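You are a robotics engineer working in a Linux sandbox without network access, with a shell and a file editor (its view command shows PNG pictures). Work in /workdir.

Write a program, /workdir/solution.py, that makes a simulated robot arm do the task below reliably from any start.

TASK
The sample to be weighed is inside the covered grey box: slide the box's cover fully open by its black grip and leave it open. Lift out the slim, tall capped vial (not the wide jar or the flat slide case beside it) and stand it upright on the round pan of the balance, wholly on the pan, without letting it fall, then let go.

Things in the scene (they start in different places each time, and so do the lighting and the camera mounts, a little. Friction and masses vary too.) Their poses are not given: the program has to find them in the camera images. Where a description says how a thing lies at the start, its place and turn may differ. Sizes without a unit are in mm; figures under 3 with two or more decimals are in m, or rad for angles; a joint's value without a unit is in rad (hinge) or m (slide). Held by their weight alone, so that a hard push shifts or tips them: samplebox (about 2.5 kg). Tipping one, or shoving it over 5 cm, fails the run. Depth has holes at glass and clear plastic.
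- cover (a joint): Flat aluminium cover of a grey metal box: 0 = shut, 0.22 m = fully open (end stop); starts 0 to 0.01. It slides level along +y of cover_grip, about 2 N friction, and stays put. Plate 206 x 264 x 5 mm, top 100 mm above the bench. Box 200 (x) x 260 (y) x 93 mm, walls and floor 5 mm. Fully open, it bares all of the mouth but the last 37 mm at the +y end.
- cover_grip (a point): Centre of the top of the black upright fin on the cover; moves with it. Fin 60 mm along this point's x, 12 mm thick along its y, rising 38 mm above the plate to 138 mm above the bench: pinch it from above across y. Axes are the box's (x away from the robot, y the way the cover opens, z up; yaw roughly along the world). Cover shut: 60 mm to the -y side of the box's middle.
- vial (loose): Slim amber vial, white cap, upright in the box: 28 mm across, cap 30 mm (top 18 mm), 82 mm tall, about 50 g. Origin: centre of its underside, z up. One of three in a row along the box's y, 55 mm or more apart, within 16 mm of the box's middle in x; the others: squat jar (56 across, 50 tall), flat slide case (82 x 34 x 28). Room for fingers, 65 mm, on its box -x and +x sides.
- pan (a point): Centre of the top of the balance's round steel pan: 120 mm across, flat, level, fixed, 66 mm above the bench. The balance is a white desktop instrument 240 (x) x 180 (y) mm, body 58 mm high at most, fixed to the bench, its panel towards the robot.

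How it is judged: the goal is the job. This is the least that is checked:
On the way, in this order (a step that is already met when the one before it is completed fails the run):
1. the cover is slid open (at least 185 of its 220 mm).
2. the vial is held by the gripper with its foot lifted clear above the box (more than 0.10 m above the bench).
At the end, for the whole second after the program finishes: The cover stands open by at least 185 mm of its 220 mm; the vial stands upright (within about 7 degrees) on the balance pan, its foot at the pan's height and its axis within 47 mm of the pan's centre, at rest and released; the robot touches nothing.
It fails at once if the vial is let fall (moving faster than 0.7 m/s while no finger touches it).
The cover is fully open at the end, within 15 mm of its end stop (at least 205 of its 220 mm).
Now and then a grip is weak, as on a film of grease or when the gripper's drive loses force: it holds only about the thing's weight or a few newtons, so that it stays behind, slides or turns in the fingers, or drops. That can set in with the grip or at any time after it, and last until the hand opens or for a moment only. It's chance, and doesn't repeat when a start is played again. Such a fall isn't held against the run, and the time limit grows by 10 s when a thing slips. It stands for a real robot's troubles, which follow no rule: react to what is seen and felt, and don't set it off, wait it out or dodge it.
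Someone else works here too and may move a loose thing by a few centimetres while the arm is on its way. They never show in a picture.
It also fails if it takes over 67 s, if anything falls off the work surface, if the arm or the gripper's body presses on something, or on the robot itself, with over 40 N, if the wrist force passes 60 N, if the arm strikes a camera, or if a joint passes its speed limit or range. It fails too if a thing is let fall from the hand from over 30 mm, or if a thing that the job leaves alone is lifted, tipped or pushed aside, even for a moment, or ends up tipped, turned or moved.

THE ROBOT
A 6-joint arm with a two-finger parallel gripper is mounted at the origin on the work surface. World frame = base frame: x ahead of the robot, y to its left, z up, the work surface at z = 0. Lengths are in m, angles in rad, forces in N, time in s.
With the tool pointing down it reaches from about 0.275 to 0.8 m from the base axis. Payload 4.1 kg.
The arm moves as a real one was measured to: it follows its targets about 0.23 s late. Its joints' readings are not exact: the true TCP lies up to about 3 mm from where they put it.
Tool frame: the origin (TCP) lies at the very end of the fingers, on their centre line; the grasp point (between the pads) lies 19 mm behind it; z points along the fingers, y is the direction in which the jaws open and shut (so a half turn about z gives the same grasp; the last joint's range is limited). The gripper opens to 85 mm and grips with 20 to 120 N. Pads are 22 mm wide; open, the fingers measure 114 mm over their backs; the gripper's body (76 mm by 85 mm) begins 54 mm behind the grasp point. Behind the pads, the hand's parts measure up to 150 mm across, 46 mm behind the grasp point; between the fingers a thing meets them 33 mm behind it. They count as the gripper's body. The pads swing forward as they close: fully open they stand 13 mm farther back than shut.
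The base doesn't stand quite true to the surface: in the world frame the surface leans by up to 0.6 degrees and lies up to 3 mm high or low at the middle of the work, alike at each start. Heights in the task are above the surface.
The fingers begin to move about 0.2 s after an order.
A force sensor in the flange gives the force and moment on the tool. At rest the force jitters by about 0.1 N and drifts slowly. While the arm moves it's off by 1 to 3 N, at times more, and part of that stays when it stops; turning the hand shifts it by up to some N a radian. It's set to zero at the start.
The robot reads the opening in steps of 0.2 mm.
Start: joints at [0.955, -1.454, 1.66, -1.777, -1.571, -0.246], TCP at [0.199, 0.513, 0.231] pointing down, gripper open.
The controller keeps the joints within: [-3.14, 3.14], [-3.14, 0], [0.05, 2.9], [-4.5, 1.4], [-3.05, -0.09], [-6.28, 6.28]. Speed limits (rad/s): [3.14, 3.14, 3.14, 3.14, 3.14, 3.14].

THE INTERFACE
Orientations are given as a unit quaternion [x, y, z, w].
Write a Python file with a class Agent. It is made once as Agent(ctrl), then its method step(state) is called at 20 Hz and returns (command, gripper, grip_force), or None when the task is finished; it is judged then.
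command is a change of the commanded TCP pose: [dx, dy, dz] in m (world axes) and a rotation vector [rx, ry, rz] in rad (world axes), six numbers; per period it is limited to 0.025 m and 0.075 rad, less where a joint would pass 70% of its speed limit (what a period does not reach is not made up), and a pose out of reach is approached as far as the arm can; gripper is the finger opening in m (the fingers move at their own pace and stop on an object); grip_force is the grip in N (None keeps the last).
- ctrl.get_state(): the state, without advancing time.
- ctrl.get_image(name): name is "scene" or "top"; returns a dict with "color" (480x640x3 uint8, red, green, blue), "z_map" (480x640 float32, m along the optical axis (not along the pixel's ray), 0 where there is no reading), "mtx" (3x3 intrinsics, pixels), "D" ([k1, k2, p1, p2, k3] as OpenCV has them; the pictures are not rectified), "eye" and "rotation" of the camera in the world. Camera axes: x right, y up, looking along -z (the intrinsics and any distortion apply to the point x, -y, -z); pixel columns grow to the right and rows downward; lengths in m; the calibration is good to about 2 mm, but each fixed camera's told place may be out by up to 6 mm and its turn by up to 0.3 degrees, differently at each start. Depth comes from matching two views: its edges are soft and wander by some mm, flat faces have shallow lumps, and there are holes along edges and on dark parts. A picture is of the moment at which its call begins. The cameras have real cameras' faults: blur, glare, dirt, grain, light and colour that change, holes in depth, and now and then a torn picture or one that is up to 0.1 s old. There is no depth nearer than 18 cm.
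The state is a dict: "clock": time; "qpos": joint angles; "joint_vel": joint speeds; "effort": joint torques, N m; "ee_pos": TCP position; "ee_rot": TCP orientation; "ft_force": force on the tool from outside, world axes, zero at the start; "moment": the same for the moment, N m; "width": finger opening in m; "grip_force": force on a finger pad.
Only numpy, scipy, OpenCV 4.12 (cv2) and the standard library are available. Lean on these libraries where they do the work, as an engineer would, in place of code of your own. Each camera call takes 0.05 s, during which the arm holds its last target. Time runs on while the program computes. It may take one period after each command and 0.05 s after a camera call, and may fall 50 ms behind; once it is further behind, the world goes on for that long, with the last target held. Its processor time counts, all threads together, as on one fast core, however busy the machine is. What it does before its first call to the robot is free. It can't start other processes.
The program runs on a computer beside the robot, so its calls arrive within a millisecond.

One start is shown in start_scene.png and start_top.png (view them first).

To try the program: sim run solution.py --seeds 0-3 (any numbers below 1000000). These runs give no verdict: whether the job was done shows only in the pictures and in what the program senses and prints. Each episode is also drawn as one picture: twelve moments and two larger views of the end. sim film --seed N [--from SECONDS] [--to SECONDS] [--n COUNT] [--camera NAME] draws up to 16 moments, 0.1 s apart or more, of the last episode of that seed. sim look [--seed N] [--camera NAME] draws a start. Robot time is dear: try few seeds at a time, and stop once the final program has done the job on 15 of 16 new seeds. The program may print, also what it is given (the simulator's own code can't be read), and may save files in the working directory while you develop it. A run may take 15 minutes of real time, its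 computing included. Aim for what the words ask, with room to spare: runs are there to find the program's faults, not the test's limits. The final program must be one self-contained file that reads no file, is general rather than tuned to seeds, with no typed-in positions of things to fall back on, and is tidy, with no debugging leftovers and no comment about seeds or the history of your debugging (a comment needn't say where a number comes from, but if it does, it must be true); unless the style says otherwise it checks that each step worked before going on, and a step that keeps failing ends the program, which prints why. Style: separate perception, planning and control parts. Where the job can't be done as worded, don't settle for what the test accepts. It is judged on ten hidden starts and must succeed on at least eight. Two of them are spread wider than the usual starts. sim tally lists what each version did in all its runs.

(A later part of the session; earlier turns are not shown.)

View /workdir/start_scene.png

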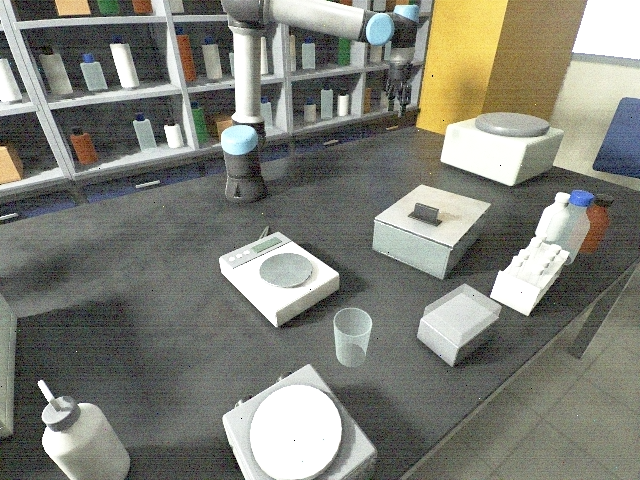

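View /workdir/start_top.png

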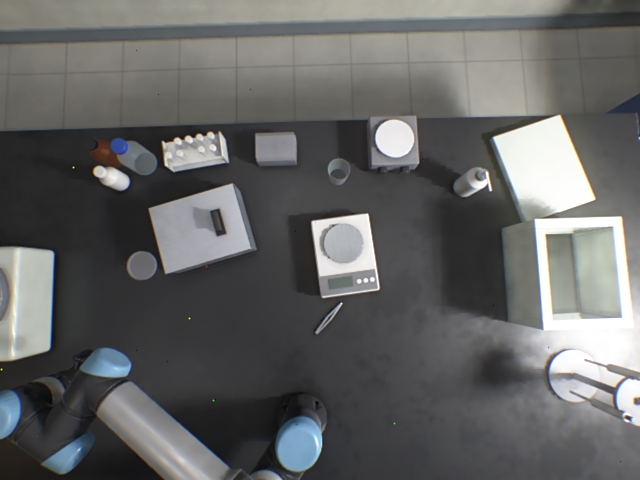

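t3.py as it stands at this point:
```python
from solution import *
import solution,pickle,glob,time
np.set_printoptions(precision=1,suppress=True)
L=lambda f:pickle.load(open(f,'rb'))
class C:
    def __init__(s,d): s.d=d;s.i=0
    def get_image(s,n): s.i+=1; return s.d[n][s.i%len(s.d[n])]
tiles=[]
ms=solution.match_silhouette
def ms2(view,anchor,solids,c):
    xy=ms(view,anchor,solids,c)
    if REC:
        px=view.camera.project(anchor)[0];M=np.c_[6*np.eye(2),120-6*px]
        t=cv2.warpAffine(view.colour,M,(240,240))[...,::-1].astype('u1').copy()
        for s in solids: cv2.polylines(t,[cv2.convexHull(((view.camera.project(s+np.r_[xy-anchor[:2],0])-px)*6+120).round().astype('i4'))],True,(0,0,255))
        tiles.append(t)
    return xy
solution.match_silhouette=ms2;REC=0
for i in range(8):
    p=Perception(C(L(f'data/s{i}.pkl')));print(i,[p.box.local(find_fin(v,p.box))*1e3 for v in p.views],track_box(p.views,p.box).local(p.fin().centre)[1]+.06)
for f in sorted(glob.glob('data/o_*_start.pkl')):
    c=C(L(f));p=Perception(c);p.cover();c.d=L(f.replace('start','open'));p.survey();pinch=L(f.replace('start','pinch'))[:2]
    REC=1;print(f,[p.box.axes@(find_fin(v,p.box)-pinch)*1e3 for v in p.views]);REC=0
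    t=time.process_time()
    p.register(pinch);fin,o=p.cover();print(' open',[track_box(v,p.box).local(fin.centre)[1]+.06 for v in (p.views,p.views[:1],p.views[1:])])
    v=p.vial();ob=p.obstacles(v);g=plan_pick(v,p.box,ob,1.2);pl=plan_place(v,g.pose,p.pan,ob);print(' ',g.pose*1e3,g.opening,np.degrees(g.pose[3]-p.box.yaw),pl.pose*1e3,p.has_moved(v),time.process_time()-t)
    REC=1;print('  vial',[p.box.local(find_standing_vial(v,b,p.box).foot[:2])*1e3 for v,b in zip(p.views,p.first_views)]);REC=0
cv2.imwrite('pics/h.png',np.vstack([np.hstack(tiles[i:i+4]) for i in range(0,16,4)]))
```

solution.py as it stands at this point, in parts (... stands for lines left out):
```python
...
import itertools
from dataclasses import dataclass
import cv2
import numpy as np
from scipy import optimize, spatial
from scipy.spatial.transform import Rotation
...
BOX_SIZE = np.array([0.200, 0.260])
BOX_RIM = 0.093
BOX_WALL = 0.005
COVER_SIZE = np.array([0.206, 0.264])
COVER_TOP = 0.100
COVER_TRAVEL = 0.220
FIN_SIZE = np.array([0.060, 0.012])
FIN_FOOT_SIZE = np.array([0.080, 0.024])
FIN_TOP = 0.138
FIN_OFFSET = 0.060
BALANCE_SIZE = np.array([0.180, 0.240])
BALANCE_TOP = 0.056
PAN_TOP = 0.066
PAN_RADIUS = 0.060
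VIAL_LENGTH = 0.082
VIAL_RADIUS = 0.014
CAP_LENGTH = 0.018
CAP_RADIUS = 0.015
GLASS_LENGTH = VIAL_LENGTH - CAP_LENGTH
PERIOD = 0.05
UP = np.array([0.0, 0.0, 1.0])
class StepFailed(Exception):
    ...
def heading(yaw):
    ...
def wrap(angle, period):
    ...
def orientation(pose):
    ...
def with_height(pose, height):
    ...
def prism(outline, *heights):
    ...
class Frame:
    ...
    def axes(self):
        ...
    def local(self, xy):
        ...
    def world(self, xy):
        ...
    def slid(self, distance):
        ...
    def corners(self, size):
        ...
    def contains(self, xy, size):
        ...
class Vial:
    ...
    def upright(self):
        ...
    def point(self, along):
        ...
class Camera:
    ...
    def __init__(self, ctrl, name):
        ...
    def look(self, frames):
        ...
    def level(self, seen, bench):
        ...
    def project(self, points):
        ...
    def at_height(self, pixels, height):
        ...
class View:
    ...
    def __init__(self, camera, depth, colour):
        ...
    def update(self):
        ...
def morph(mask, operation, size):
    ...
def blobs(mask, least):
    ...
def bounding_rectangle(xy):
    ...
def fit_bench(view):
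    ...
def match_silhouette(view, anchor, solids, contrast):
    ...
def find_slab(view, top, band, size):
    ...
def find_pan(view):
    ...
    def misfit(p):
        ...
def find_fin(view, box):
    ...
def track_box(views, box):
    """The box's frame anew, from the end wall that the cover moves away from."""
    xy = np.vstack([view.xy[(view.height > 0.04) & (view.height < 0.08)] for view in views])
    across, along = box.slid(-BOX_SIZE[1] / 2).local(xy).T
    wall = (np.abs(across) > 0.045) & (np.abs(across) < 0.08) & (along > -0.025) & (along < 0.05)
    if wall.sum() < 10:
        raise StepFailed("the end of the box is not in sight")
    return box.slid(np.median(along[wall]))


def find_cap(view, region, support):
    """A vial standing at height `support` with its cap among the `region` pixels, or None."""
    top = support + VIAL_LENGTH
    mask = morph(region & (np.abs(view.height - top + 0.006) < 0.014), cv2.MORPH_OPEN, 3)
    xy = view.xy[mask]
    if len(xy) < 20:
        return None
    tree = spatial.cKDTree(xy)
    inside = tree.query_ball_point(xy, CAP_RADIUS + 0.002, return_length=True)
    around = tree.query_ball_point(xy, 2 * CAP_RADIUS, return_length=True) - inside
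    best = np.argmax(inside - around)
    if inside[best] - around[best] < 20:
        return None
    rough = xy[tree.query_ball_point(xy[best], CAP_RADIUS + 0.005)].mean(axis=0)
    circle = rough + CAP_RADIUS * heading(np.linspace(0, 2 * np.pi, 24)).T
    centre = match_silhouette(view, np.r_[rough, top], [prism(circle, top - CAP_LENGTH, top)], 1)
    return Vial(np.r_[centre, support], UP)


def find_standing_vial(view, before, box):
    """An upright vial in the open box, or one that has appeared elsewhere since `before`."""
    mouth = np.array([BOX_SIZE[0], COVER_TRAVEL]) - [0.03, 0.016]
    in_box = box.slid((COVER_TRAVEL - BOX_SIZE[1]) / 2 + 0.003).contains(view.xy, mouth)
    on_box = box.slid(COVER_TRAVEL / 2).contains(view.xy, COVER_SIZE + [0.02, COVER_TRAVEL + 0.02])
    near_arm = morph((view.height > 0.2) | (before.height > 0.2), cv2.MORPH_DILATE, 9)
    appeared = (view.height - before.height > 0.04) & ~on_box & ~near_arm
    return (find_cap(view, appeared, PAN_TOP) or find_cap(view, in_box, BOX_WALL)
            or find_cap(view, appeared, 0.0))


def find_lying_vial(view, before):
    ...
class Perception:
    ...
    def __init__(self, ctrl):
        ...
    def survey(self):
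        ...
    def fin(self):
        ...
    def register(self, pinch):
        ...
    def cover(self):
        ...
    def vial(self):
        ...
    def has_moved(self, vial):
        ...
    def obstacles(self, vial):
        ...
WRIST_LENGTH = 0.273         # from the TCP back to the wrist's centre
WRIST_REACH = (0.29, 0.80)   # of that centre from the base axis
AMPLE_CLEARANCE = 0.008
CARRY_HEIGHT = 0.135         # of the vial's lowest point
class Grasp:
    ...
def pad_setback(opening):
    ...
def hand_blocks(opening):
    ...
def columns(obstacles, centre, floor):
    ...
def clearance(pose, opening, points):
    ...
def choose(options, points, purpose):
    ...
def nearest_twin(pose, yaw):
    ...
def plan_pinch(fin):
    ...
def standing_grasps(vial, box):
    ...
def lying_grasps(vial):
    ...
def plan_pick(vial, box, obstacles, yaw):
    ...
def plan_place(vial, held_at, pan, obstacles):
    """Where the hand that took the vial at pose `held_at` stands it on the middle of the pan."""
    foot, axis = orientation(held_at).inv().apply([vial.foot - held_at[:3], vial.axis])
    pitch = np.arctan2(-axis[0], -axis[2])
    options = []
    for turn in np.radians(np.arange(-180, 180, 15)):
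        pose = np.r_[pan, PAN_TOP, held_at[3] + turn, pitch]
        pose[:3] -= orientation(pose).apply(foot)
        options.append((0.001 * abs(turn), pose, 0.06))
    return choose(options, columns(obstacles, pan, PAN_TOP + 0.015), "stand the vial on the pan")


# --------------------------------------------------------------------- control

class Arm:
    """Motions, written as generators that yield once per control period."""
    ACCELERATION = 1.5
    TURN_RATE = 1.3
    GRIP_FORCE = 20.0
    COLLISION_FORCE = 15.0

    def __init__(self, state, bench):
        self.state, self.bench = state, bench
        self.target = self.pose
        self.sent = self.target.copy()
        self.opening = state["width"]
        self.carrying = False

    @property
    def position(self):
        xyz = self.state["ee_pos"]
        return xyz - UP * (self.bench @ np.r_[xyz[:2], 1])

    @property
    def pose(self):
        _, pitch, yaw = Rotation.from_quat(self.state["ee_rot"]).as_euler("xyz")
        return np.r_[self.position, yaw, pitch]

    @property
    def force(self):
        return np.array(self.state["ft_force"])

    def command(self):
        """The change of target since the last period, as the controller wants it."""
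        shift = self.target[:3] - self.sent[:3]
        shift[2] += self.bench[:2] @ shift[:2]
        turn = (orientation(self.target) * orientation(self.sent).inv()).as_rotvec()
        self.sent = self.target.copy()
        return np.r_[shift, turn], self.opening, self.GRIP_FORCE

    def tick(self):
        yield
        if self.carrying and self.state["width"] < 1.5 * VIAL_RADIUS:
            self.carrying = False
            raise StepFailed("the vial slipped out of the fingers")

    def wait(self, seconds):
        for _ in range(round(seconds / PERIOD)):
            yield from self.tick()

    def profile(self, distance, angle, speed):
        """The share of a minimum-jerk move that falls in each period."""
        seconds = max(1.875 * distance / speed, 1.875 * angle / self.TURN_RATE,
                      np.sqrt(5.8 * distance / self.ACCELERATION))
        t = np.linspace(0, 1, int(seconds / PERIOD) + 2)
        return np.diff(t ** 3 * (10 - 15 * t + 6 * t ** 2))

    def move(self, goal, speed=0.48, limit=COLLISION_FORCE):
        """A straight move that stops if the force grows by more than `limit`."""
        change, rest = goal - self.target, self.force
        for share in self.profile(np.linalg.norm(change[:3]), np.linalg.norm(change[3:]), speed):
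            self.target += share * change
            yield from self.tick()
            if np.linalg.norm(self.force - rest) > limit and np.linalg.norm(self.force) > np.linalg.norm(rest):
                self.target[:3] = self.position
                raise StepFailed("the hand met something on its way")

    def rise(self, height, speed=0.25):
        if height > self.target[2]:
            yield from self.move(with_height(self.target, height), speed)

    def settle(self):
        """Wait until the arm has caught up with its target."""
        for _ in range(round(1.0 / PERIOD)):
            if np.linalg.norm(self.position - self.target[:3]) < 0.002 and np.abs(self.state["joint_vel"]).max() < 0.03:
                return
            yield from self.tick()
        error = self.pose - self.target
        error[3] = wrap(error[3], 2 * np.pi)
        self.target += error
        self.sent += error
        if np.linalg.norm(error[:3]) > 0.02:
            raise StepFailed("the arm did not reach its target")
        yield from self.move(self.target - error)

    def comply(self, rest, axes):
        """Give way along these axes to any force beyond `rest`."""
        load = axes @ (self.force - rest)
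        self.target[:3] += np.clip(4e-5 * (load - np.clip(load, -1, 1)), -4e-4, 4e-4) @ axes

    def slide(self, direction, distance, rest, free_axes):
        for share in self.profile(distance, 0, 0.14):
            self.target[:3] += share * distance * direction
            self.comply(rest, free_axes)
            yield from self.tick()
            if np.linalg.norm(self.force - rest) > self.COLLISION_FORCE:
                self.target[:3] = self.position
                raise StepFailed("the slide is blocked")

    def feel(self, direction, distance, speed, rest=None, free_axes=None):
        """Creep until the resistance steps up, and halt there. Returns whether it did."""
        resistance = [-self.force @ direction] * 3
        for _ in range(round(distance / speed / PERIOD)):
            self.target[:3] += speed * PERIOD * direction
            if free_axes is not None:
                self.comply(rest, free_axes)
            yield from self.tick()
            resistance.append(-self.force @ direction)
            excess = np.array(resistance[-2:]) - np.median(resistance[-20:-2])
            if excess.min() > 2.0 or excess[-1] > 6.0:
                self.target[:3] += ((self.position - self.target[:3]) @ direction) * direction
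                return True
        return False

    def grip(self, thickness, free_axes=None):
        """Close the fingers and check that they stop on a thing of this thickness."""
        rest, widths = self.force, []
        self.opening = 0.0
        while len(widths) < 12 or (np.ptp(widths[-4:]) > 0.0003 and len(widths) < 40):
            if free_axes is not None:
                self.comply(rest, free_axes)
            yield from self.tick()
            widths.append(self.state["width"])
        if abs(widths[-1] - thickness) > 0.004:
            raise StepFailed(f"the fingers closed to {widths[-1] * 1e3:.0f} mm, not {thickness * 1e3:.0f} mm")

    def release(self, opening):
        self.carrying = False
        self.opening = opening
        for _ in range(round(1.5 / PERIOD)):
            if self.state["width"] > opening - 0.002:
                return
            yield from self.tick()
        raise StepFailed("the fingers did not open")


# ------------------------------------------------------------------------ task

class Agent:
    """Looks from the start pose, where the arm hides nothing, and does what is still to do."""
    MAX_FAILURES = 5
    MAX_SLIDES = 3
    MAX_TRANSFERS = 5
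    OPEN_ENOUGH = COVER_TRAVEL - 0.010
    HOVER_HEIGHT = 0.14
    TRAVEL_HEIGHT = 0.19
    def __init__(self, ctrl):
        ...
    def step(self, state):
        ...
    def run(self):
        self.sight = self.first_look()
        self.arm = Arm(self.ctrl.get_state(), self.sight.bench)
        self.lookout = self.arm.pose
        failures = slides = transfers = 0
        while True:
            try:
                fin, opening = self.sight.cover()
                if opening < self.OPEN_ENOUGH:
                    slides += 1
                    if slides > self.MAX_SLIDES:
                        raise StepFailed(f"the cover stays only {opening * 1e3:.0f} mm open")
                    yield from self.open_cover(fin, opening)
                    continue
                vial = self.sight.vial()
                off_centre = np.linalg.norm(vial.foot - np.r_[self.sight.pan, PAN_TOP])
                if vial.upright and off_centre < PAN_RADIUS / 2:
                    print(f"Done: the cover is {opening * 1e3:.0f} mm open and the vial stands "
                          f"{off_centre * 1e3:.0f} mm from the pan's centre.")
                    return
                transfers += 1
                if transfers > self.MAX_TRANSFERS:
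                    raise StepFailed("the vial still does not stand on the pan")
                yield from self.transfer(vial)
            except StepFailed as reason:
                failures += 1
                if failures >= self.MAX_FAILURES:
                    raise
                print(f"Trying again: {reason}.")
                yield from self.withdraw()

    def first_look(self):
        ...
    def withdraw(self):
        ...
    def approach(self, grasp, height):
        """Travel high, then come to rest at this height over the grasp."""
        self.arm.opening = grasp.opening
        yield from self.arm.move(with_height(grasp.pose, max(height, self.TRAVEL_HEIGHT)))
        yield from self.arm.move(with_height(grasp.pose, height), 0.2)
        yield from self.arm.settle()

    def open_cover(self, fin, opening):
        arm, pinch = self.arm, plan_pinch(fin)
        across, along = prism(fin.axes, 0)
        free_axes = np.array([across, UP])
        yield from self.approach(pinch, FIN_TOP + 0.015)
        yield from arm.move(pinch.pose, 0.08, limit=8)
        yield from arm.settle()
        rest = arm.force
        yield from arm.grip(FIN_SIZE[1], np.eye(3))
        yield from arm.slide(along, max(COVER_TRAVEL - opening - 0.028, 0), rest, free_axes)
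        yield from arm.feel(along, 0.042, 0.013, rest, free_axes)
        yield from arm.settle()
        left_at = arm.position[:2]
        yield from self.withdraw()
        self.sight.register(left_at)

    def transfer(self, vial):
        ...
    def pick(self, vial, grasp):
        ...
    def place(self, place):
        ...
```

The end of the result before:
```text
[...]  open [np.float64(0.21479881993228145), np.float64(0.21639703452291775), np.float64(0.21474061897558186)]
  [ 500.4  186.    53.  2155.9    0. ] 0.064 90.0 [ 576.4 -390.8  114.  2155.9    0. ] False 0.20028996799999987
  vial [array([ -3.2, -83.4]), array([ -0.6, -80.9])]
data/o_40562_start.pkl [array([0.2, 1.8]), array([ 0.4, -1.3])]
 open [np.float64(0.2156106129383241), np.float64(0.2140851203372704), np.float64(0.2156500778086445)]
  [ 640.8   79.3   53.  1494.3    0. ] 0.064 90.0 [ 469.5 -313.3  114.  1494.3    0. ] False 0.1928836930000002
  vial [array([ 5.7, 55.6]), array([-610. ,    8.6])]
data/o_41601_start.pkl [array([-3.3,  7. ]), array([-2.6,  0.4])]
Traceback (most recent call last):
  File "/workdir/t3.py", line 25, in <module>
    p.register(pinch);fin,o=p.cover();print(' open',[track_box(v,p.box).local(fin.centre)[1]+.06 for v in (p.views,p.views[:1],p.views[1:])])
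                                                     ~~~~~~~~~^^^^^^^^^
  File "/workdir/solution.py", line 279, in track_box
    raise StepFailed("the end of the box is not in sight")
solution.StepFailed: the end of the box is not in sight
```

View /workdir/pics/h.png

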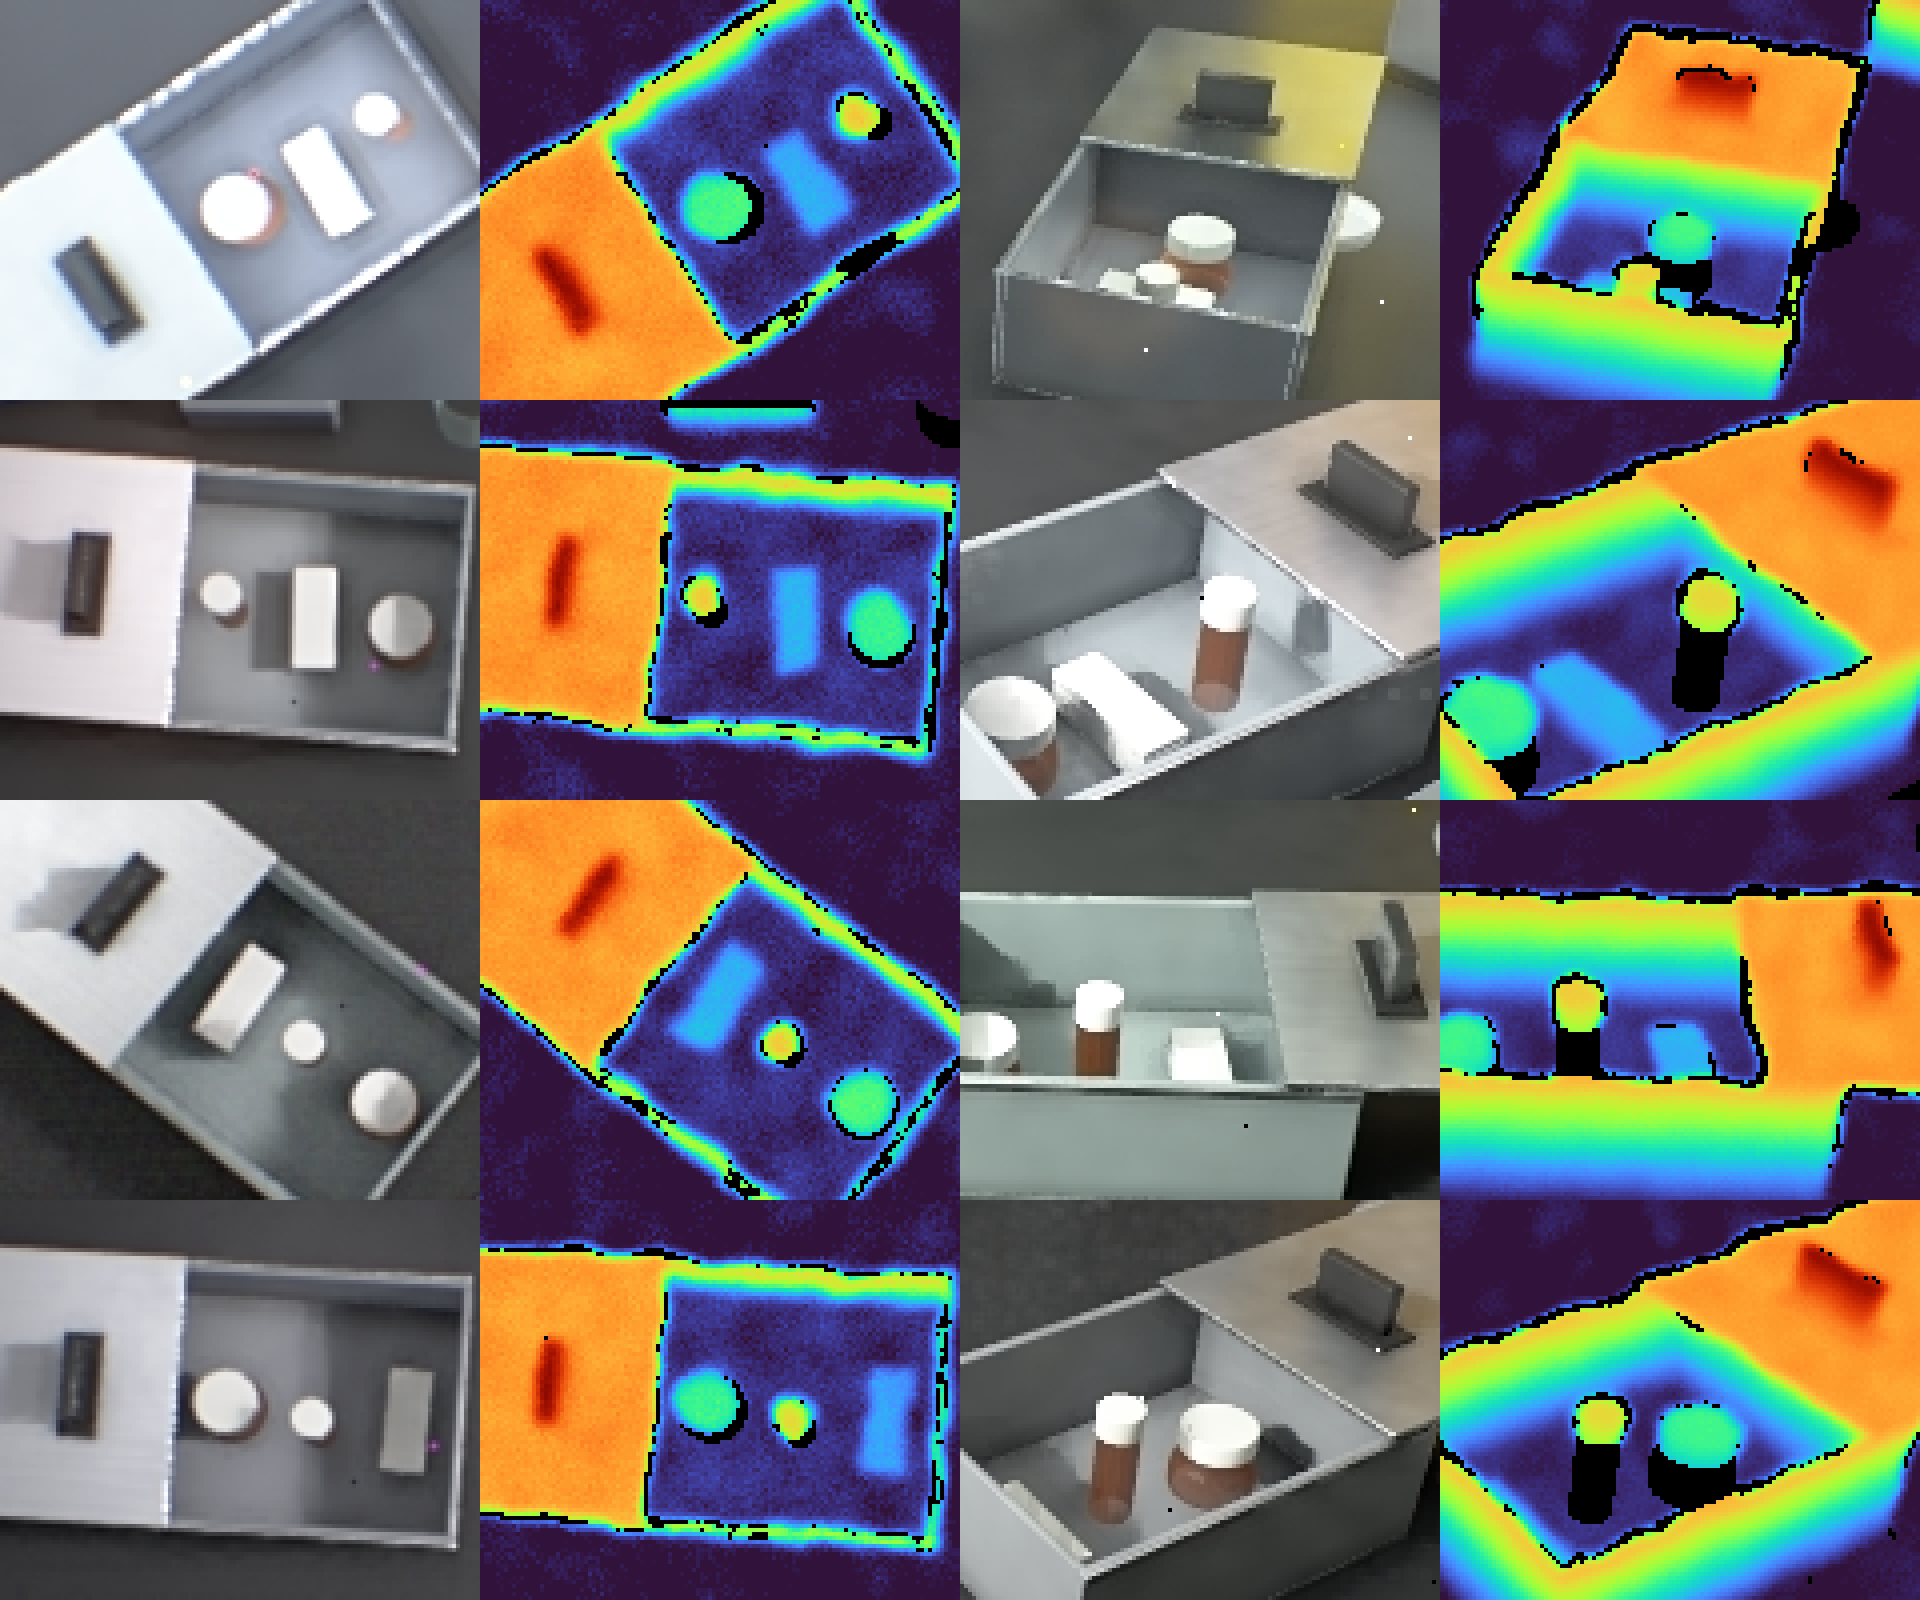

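```bash
cd /workdir; python3 - <<'E'
s=open('solution.py').read()
def R(a,b):
    global s
    assert s.count(a)==1,a
    s=s.replace(a,b)
R('''    if wall.sum() < 10:
        raise StepFailed("the end of the box is not in sight")
    return box.slid(np.median(along[wall]))''','''    return box.slid(np.median(along[wall])) if wall.sum() >= 10 else box''')
R('''from the end wall that the cover moves away from."""''','''from the end wall that the cover leaves, unless that is seen edge-on."""''')
R('''"""A vial standing at height `support` with its cap among the `region` pixels, or None."""''','''"""The likeliest vial standing at height `support` with its cap in `region`, as (score, vial)."""''')
R('''    if len(xy) < 20:
        return None''','''    if len(xy) < 20:
        return 0, None''')
R('''    best = np.argmax(inside - around)
    if inside[best] - around[best] < 20:
        return None''','''    scores = inside - around
    best = np.argmax(scores)
    if scores[best] < 20:
        return 0, None''')
R("return Vial(np.r_[centre, support], UP)","return scores[best], Vial(np.r_[centre, support], UP)")
R('''    return (find_cap(view, appeared, PAN_TOP) or find_cap(view, in_box, BOX_WALL)
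            or find_cap(view, appeared, 0.0))''','''    places = (in_box, BOX_WALL), (appeared, PAN_TOP), (appeared, 0.0)
    return max((find_cap(view, *place) for place in places), key=lambda found: found[0])[1]''')
R('''    OPEN_ENOUGH = COVER_TRAVEL - 0.010
''','')
R('''        failures = slides = transfers = 0
''','''        failures = slides = transfers = 0
        stop_felt = False
''')
R("if opening < self.OPEN_ENOUGH:","if opening < COVER_TRAVEL - (0.016 if stop_felt else 0.009):")
R("                    yield from self.open_cover(","                    stop_felt = yield from self.open_cover(")
R('''    def open_cover(self, fin, opening):
''','''    def open_cover(self, fin, opening):
        """Slide the cover, the last part gently as the box shifts easily. Returns whether its stop was felt."""
''')
R("        yield from arm.feel(along,","        stop_felt = yield from arm.feel(along,")
R('''        self.sight.register(left_at)
''','''        self.sight.register(left_at)
        return stop_felt
''')
open('solution.py','w').write(s)
s=open('t3.py').read()
s=s.replace("find_standing_vial(v,b,p.box)","find_standing_vial(v,v,p.box)")
open('t3.py','w').write(s)
E
python3 t3.py
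cat > hook.py <<'E'

import pickle, os
np.set_printoptions(precision=1,suppress=True,linewidth=200)
_fc=find_cap
def find_cap(v,r,s):
    o=_fc(v,r,s)
    if o[0]: print('   cap',o[0],o[1].foot*1e3)
    return o
_Base=Agent
class _Rec:
    def __init__(s,c): s.c=c; s.buf=[]; s.n=0; s.dir=None
    def get_state(s): return s.c.get_state()
    def get_image(s,n):
        im=s.c.get_image(n); s.buf.append((n,im))
        if s.dir is None:
            s.dir='/workdir/data/r%d'%(im['eye'][0]*1e6); os.makedirs(s.dir,exist_ok=True); print(s.dir)
            for f in os.listdir(s.dir): os.remove(s.dir+'/'+f)
        return im
    def flush(s):
        if s.buf:
            pickle.dump({k:[i for n,i in s.buf if n==k] for k in('top','scene')},open(f'{s.dir}/{s.n}.pkl','wb')); s.n+=1; s.buf=[]
def _wrap(cls,name,show):
    f=getattr(cls,name)
    def g(self,*a,**k):
        r=yield from f(self,*a,**k)
        print('   %.1f'%self.state['clock'],name,r,self.position*1e3,'w',round(self.state['width']*1e3,1),self.force)
        return r
    setattr(cls,name,g)
_wrap(Arm,'feel',1);_wrap(Arm,'grip',1)
class Agent(_Base):
    def __init__(s,c): s.rec=_Rec(c); s.log=[]; s.nc=0; super().__init__(s.rec)
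    def pick(s,v,g):
        print('   %.1f'%s.arm.state['clock'],'pick',s.sight.box.local(v.foot[:2])*1e3,round(v.foot[2]*1e3),v.axis,'grasp',g.pose[:3]*1e3,np.degrees([g.pose[3]-s.sight.box.yaw,g.pose[4]]),g.opening)
        yield from super().pick(v,g)
    def step(s,st):
        r=super().step(st); s.rec.flush()
        c=bool(s.arm and s.arm.carrying)
        s.log.append(dict(st,carry=c))
        if c:
            s.nc+=1
        if DROP and r is not None and c and DROP<=s.nc<DROP+4: r=(r[0],.036,r[2])
        if r is None:
            pickle.dump(s.log,open(s.rec.dir+'/log.pkl','wb'))
            w=np.array([[l['width']*1e3,l['grip_force']] for l in s.log if l['carry']])
            if len(w): print('   carry w/F',w.min(0),w.max(0))
        return r
E
cat > mk.sh <<'E'
(cat solution.py; echo "DROP=${1:-0}"; cat hook.py) > ${2:-dev.py}
E
sh mk.sh
```

View /workdir/pics/h.png

```text
0 [array([  0.1, -59.5]), array([ -1.9, -67.4])] 0.008949465700985579
1 [array([ -0.5, -58.2]), array([ -6.2, -71. ])] 0.005086410941384588
2 [array([ -0.5, -58.3]), array([ -1.6, -63.2])] 0.0021214511741947037
3 [array([  0.6, -59.1]), array([ -0.8, -59.3])] -0.0014555393031676703
4 [array([  2. , -58.9]), array([  3.5, -60.6])] 0.004994349602989584
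5 [array([ -0.9, -57.9]), array([  0.8, -58.1])] -0.0005437263990960978
6 [array([ -1. , -59.8]), array([ -0.8, -62.1])] 0.008696778017836866
7 [array([  0.8, -56.5]), array([  9.8, -56.1])] -0.0004109940353536831
data/o_40454_start.pkl [array([-2.7,  9.5]), array([-6.8, -1.9])]
 open [np.float64(0.21479881993228145), np.float64(0.21639703452291775), np.float64(0.21474061897558186)]
  [ 500.4  186.    53.  2155.9    0. ] 0.064 90.0 [ 576.4 -390.8  114.  2155.9    0. ] False 0.18838690000000025
  vial [array([ -3.2, -83.4]), array([ -0.6, -80.9])]
data/o_40562_start.pkl [array([0.2, 1.8]), array([ 0.4, -1.3])]
 open [np.float64(0.2156106129383241), np.float64(0.2140851203372704), np.float64(0.2156500778086445)]
  [ 640.8   79.3   53.  1494.3    0. ] 0.064 90.0 [ 469.5 -313.3  114.  1494.3    0. ] False 0.1849415040000002
  vial [array([ 5.7, 55.6]), array([ 4.5, 58.3])]
data/o_41601_start.pkl [array([-3.3,  7. ]), array([-2.6,  0.4])]
 open [np.float64(0.21302891990334066), np.float64(0.21294471782629726), np.float64(0.21303336634793013)]
  [524.   28.3  53.  934.4   0. ] 0.064 90.0 [ 417.7 -272.6  114.   934.4   -0. ] False 0.20064163199999996
  vial [array([  3.9, -18.6]), array([  1.1, -17.3])]
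data/o_42904_start.pkl [array([ 0.2, -1.9]), array([-1.9, -1.9])]
 open [np.float64(0.21530742283457682), np.float64(0.21674944258147102), np.float64(0.21530647408410433)]
  [ 580.9   64.4   53.  1537.9    0. ] 0.064 90.0 [ 470.9 -259.8  114.  1537.9   -0. ] False 0.1770124080000004
  vial [array([-13.1, -17.7]), array([-13.7, -15. ])]
```

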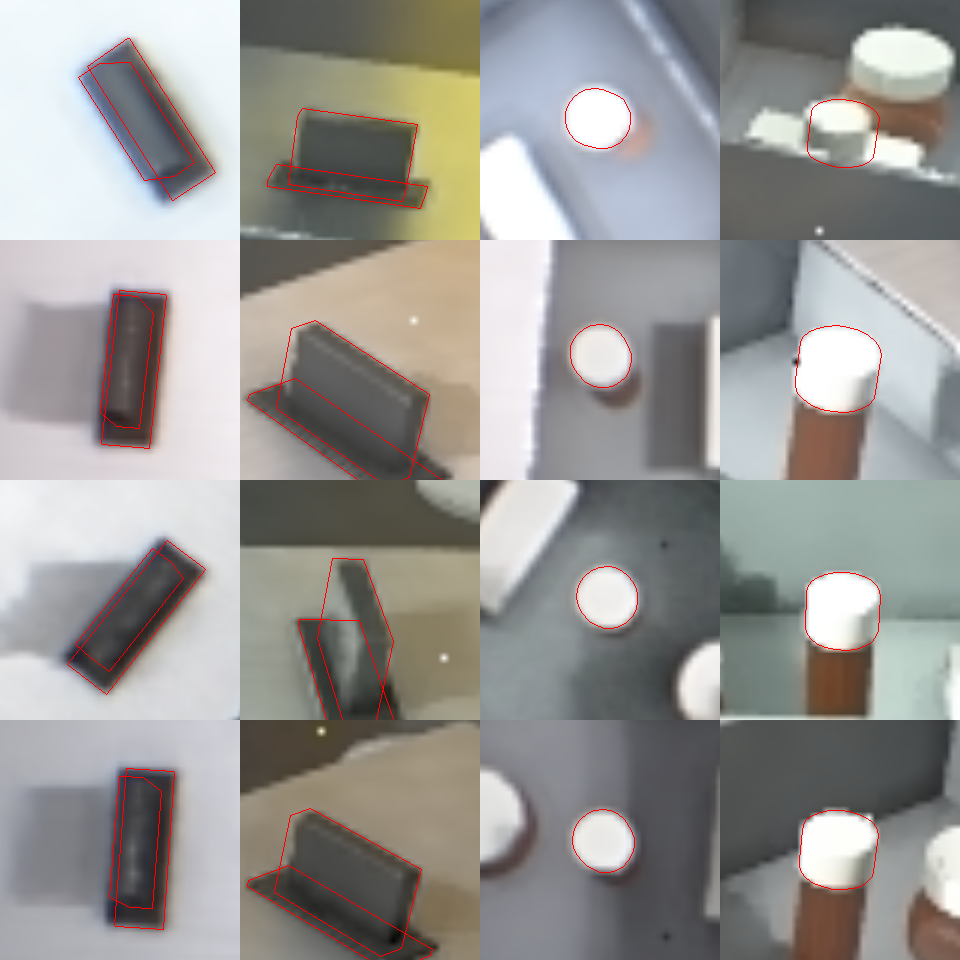

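```bash
cd /workdir; python3 - <<'E'
s=open('solution.py').read()
s=s.replace('''0.013, rest, free_axes)
''','''0.013, rest, free_axes)
        arm.target[:3] += 0.0015 * along  # the arm coasts on; coming back would draw the cover off its stop
''')
open('solution.py','w').write(s)
E
sh mk.sh; sim run dev.py --seeds 4-7
```

```text
seed 4: ran (32.87 s, 0.37 s of it while the program computed)
  peaks (forces smoothed over 0.04 s; joint_speed as a share of its limit): {'wrist_N': 19.85, 'joint_speed': 0.47}
  printed:
    /workdir/data/r405625
       6.0 grip None [627.7 -33.9 117.1] w 11.5 [0.3 4.1 1.2]
       10.9 feel True [642.8 179.7 117.1] w 11.5 [-1.2 -1.8  2.2]
       cap 47 [641.1  78.5   5. ]
       14.3 pick [ 5.6 55.2] 5 [0. 0. 1.] grasp [641.1  78.5  53. ] [90.  0.] 0.064
       20.5 grip None [641.2  78.6  53.1] w 29.3 [1.  0.1 1. ]
       26.2 feel True [ 470.  -313.6  109.4] w 29.3 [ 2.  -0.2 10.6]
       cap 68 [ 468.3 -316.4   66. ]
    Done: the cover is 216 mm open and the vial stands 3 mm from the pan's centre.
       carry w/F [29.3 10.6] [29.5 21.8]
seed 5: ran (32.05 s, 0.4 s of it while the program computed)
  peaks (forces smoothed over 0.04 s; joint_speed as a share of its limit): {'wrist_N': 15.11, 'joint_speed': 0.4}
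  printed:
    /workdir/data/r414435
       5.2 grip None [436.8 205.3 117.1] w 11.8 [ 2.8 -1.5  1.9]
       10.3 feel True [476.4 422.2 117.7] w 11.8 [ 1.4 -7.1  3. ]
       cap 68 [466.5 323.3   5. ]
       13.7 pick [ 7.2 58.5] 5 [0. 0. 1.] grasp [466.5 323.3  53. ] [90.  0.] 0.064
       18.9 grip None [466.5 323.3  53.1] w 29.3 [-0.6 -0.6  1.6]
       25.3 feel True [ 573.2 -314.6  113.8] w 29.3 [ 0.  -0.4  8.7]
       cap 54 [ 572.5 -317.2   66. ]
    Done: the cover is 218 mm open and the vial stands 3 mm from the pan's centre.
       carry w/F [29.3 21.5] [29.3 22.5]
seed 6: ran (30.63 s, 0.43 s of it while the program computed)
  peaks (forces smoothed over 0.04 s; joint_speed as a share of its limit): {'wrist_N': 19.92, 'joint_speed': 0.5}
  printed:
    /workdir/data/r441618
       5.1 grip None [482.5 130.3 117.1] w 11.8 [ 1.5 -2.9  0.9]
       10.0 feel True [473.6 340.1 117.8] w 11.8 [ 1.2 -8.   1.5]
       cap 62 [486.  238.3   5. ]
       12.9 pick [ 8.4 55.4] 5 [0. 0. 1.] grasp [486.  238.3  53. ] [90.  0.] 0.064
       18.4 grip None [486.  238.3  53.1] w 29.3 [-2.1  0.3  1.3]
       24.2 feel True [ 453.5 -262.5  112.9] w 29.3 [-1.5  0.  10.2]
       cap 64 [ 456.2 -267.5   66. ]
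    Done: the cover is 218 mm open and the vial stands 6 mm from the pan's centre.
       carry w/F [29.3 21.3] [29.3 22.6]
seed 7: ran (32.5 s, 0.4 s of it while the program computed)
  peaks (forces smoothed over 0.04 s; joint_speed as a share of its limit): {'wrist_N': 16.87, 'joint_speed': 0.45}
  printed:
    /workdir/data/r401228
       5.1 grip None [545.2 200.  117.1] w 11.5 [-0.6 -1.6  1.6]
       10.0 feel True [568.8 417.1 117.5] w 11.5 [-1.7 -9.3  3.3]
       cap 49 [549.4 244.7   5. ]
       13.2 pick [ -0.9 -18.2] 5 [0. 0. 1.] grasp [549.4 244.7  53. ] [90.  0.] 0.064
       18.8 grip None [549.5 244.8  53.1] w 29.3 [-0.8  0.3  1.3]
       25.4 feel True [ 529.  -438.1  114.1] w 29.3 [-0.8  0.9 10.8]
       cap 68 [ 532.6 -435.7   66. ]
    Done: the cover is 217 mm open and the vial stands 4 mm from the pan's centre.
       carry w/F [29.3 21.9] [29.3 23.1]
seed 4 drawn, picture: /workdir/pics/film_18_4.png
seed 5 drawn, picture: /workdir/pics/film_18_5.png
seed 6 drawn, picture: /workdir/pics/film_18_6.png
seed 7 drawn, picture: /workdir/pics/film_18_7.png
4 run
```

View /workdir/pics/film_18_4.png

```bash
cd /workdir; cat > lg.py <<'E'
import pickle,sys,numpy as np
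np.set_printoptions(precision=1,suppress=True,linewidth=200)
L=pickle.load(open(f'data/{sys.argv[1]}/log.pkl','rb'))
for l in L[::int(sys.argv[4])]:
    if float(sys.argv[2])<l['clock']<float(sys.argv[3]): print('%.2f'%l['clock'],l['ee_pos']*1e3,l['ft_force'],'%.1f %.1f'%(l['width']*1e3,l['grip_force']),l['carry'])
E
python3 lg.py r405625 14 28 3
```

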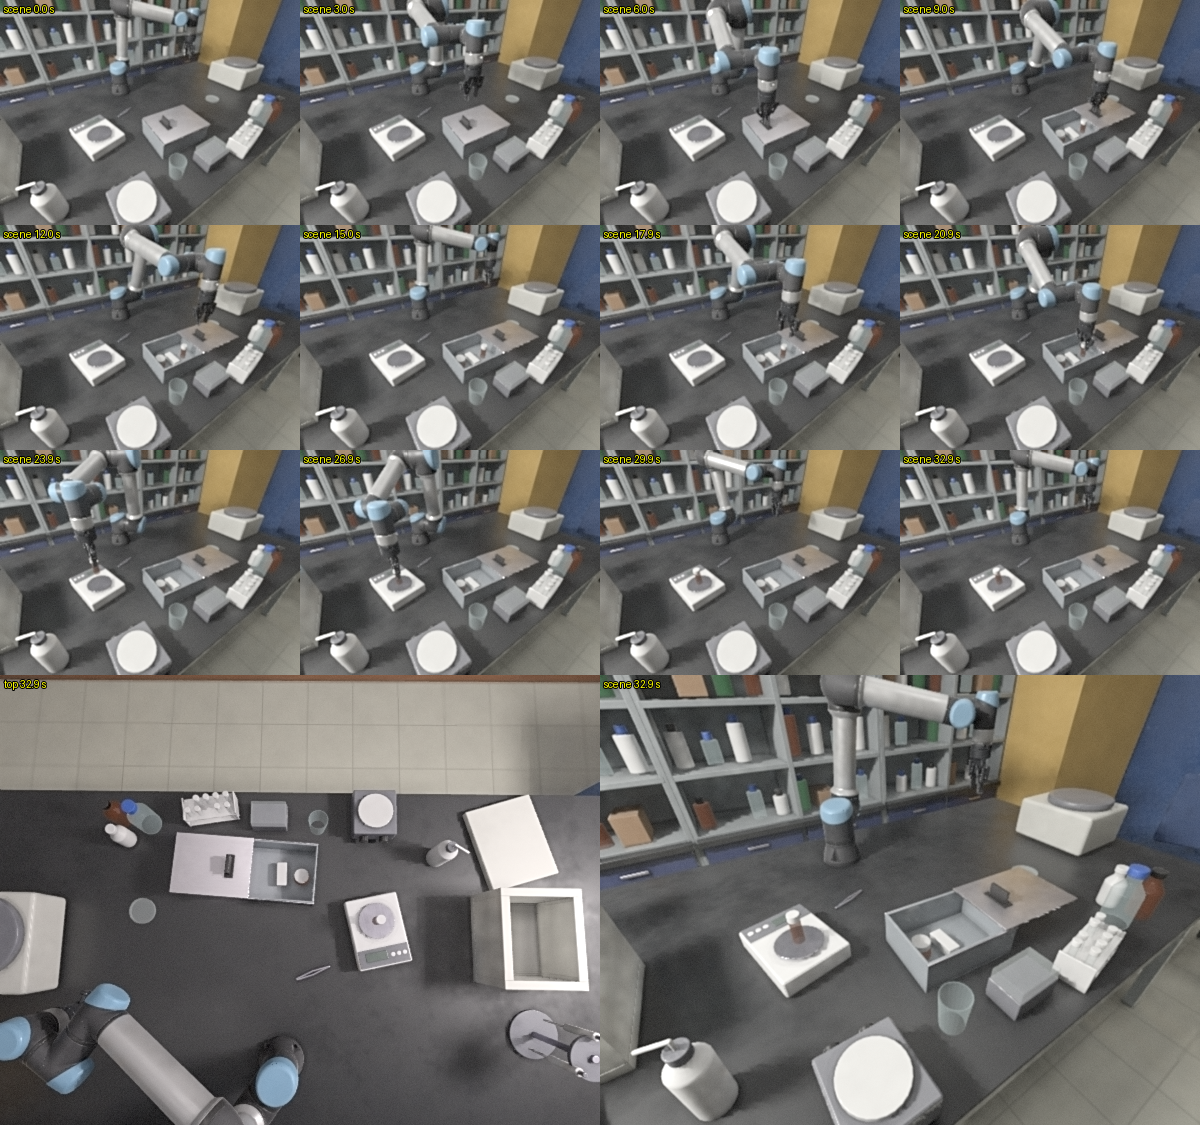

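```text
14.12 [204.  509.2 230.8] [ 0.7  0.9 -0.2] 43.9 0.0 False
14.27 [200.3 511.8 231.2] [ 0.8  1.  -0.4] 43.9 0.0 False
15.06 [198.8 512.8 231.3] [0.8 0.5 0.1] 43.9 0.0 False
15.21 [199.6 512.  231.2] [1.  0.6 0.1] 57.1 0.0 False
15.36 [203.9 507.7 230.8] [0.2 0.3 0.3] 64.1 0.0 False
15.51 [214.8 497.3 229.8] [ 0.1  0.8 -0.5] 64.1 0.0 False
15.66 [234.2 478.8 228. ] [-0.4  0.2 -0.7] 64.1 0.0 False
15.81 [262.7 451.6 225.4] [-1.1  0.7 -0.2] 64.1 0.0 False
15.96 [299.7 416.4 221.9] [ 0.2  0.8 -1.2] 64.1 0.0 False
16.11 [343.4 374.7 217.7] [ 0.2  0.3 -0.7] 64.1 0.0 False
16.26 [391.3 328.5 213.1] [ 1.1 -0.3 -0.7] 64.1 0.0 False
16.41 [440.8 280.3 208.5] [-0.2  0.3 -0.2] 64.1 0.0 False
16.56 [489.  232.8 204. ] [ 0.5 -2.2  0.1] 64.1 0.0 False
16.71 [533.1 188.7 199.9] [ 2.1 -1.5 -0.7] 64.1 0.0 False
16.86 [570.8 150.6 196.2] [ 1.6 -0.1  0.1] 64.1 0.0 False
17.01 [600.4 120.4 193.2] [ 2.4 -0.7  0.1] 64.1 0.0 False
17.16 [621.1  99.2 191. ] [ 1.2 -0.6  0.4] 64.1 0.0 False
17.31 [633.2  86.7 189.6] [ 0.8 -0.1  0.6] 64.1 0.0 False
17.46 [638.6  81.1 189. ] [ 1.6 -1.   0. ] 64.1 0.0 False
17.61 [640.5  79.2 185.9] [ 1.6 -0.   1.3] 64.1 0.0 False
17.76 [641.2  78.7 171.1] [ 2.6 -0.4  0.7] 64.1 0.0 False
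17.91 [641.2  78.6 152.2] [ 1.1  0.4 -0.9] 64.1 0.0 False
18.06 [641.1  78.6 142.9] [ 1.1 -0.8  0.6] 64.1 0.0 False
18.21 [641.1  78.6 139.9] [ 1.2 -1.1  0.2] 64.1 0.0 False
18.51 [641.1  78.5 138.9] [ 1.8 -1.1  0.2] 64.1 0.0 False
18.66 [641.2  78.5 138. ] [ 0.9 -0.8  0.1] 64.1 0.0 False
18.81 [641.2  78.5 134.3] [ 0.9 -0.5  0.2] 64.1 0.0 False
18.96 [641.2  78.5 125.9] [ 1.4 -0.6  0.5] 64.1 0.0 False
19.11 [641.3  78.5 112.9] [ 0.9 -0.8 -0.7] 64.1 0.0 False
19.26 [641.3  78.5  97.1] [ 0.8 -1.1 -0.3] 64.1 0.0 False
19.41 [641.3  78.5  81. ] [ 0.6 -0.5  0.3] 64.1 0.0 False
19.56 [641.2  78.5  67.4] [1.2 0.1 0.1] 64.1 0.0 False
19.71 [641.2  78.5  58.3] [ 1.  -0.4 -0. ] 64.1 0.0 False
19.86 [641.1  78.5  53.9] [ 0.7 -0.3  0.3] 64.1 0.0 False
20.01 [641.1  78.5  52.4] [ 1.2 -0.   0.1] 64.1 0.0 False
20.16 [641.1  78.6  52. ] [1.  0.  0.2] 58.1 0.0 False
20.31 [641.1  78.5  51.9] [ 1.1 -0.1  0.1] 35.8 0.0 False
20.46 [641.2  78.5  51.9] [ 1.1 -0.   1.1] 29.3 21.8 False
20.61 [641.2  78.5  51.9] [0.9 0.  1. ] 29.3 21.8 True
20.76 [641.   78.6  53. ] [ 0.8 -0.3 -1.4] 29.3 21.7 True
20.91 [641.   78.6  61.8] [ 0.4 -0.5 -1.5] 29.3 21.7 True
21.06 [641.2  78.5  83. ] [ 0.6 -0.5 -1.2] 29.3 21.7 True
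21.21 [641.7  78.5 113.7] [ 1.2 -0.6 -1.3] 29.3 21.7 True
21.36 [641.9  78.5 144.9] [ 0.6  0.7 -0.5] 29.3 21.7 True
21.51 [641.7  78.5 167.2] [-0.3  0.5 -0.1] 29.3 21.7 True
21.66 [641.4  78.5 177.3] [1.4 0.4 0.1] 29.3 21.7 True
21.81 [640.6  77.3 180.5] [1.1 0.1 0.1] 29.3 21.7 True
21.96 [637.8  71.1 181.4] [ 1.4  0.9 -0.2] 29.3 21.7 True
22.11 [631.4  55.9 181.8] [ 1.3  0.9 -0.3] 29.3 21.7 True
22.26 [620.3  29.7 182. ] [ 2.6  1.6 -1. ] 29.3 21.7 True
22.41 [604.8  -7.3 182.3] [ 1.9  0.7 -0.6] 29.3 21.7 True
22.56 [585.5 -53.  182.6] [ 2.   0.3 -1.4] 29.3 21.7 True
22.71 [ 563.7 -103.8  182.8] [ 1.1 -0.9  0.2] 29.3 21.7 True
22.86 [ 541.2 -155.6  183. ] [-0.3 -1.1 -0.2] 29.3 21.7 True
23.01 [ 519.9 -204.1  183.2] [ 1.2  0.3 -0.8] 29.3 21.7 True
23.16 [ 501.2 -245.5  183.3] [ 1.4 -0.5 -0.8] 29.3 21.7 True
23.31 [ 486.8 -277.1  183.4] [ 0.6 -0.5 -0.5] 29.3 21.7 True
23.46 [ 477.3 -297.7  183.5] [ 0.7 -0.6 -0.7] 29.3 21.7 True
23.61 [ 472.4 -308.2  183.5] [ 0.7 -0.6 -1.4] 29.3 21.7 True
23.76 [ 470.7 -312.   182.8] [ 0.7 -0.6  0. ] 29.3 21.6 True
23.91 [ 470.2 -313.2  174.6] [ 1.1 -0.2  0.1] 29.5 11.7 True
24.06 [ 470.  -313.5  159.4] [ 1.9 -0.5 -0.3] 29.5 11.1 True
24.21 [ 469.9 -313.5  149.1] [ 1.2 -0.5 -0.7] 29.5 11.1 True
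24.36 [ 469.9 -313.5  144. ] [ 1.   0.  -1.2] 29.5 11.1 True
24.51 [ 469.9 -313.5  140.7] [ 1.   0.2 -1. ] 29.5 11.1 True
24.66 [ 469.9 -313.5  137.8] [ 1.4  0.3 -0.1] 29.5 11.1 True
24.81 [ 469.9 -313.5  135.1] [ 1.3 -0.3 -0.3] 29.5 11.1 True
24.96 [ 469.9 -313.5  132.3] [ 0.5 -0.5 -0.9] 29.5 11.1 True
25.11 [ 469.9 -313.5  129.6] [ 1.4 -0.7 -0.4] 29.5 11.1 True
25.26 [ 469.9 -313.5  126.9] [ 0.5 -0.1 -0.4] 29.5 11.1 True
25.41 [ 469.9 -313.5  124.2] [ 0.8 -0.3 -0.2] 29.5 11.1 True
25.56 [ 469.9 -313.5  121.5] [ 1.2 -0.6 -0.6] 29.5 11.1 True
25.71 [ 469.9 -313.5  118.8] [ 1.8  0.  -0.5] 29.5 11.1 True
25.86 [ 469.9 -313.5  116.1] [ 1.5 -0.4  0.2] 29.5 11.1 True
26.01 [ 469.9 -313.6  113.5] [1.  0.4 1.9] 29.5 11.2 True
26.16 [ 470.  -313.6  110.9] [1.8 0.4 1.7] 29.5 10.6 True
26.31 [ 470.5 -314.2  109.8] [-0.2  1.6 20.5] 29.3 21.3 False
26.46 [ 470.3 -313.9  110.1] [0.9 0.1 7.2] 29.3 20.6 False
26.61 [ 469.9 -313.5  109.8] [ 1.2 -0.3  0.2] 42.5 0.0 False
26.76 [ 469.9 -313.5  110. ] [ 1.  -0.2 -0.1] 60.0 0.0 False
26.91 [ 469.9 -313.5  110.2] [ 0.8  0.3 -0.1] 60.0 0.0 False
27.06 [ 469.8 -313.4  115.6] [ 1.1  0.2 -0.3] 60.0 0.0 False
27.21 [ 470.  -313.7  135.1] [ 1.5  0.4 -0.2] 60.0 0.0 False
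27.36 [ 470.4 -314.   162.2] [ 1.7  0.5 -0.1] 60.0 0.0 False
27.51 [ 470.3 -313.9  180.9] [ 1.4 -0.5  0.3] 60.0 0.0 False
27.66 [ 470.  -313.4  187.8] [ 0.7 -0.7  0.7] 60.0 0.0 False
27.81 [ 469.2 -311.4  189.9] [ 1.1 -0.7 -0. ] 60.0 0.0 False
27.96 [ 467.2 -305.2  190.8] [ 1.  -1.   0.3] 60.0 0.0 False
```

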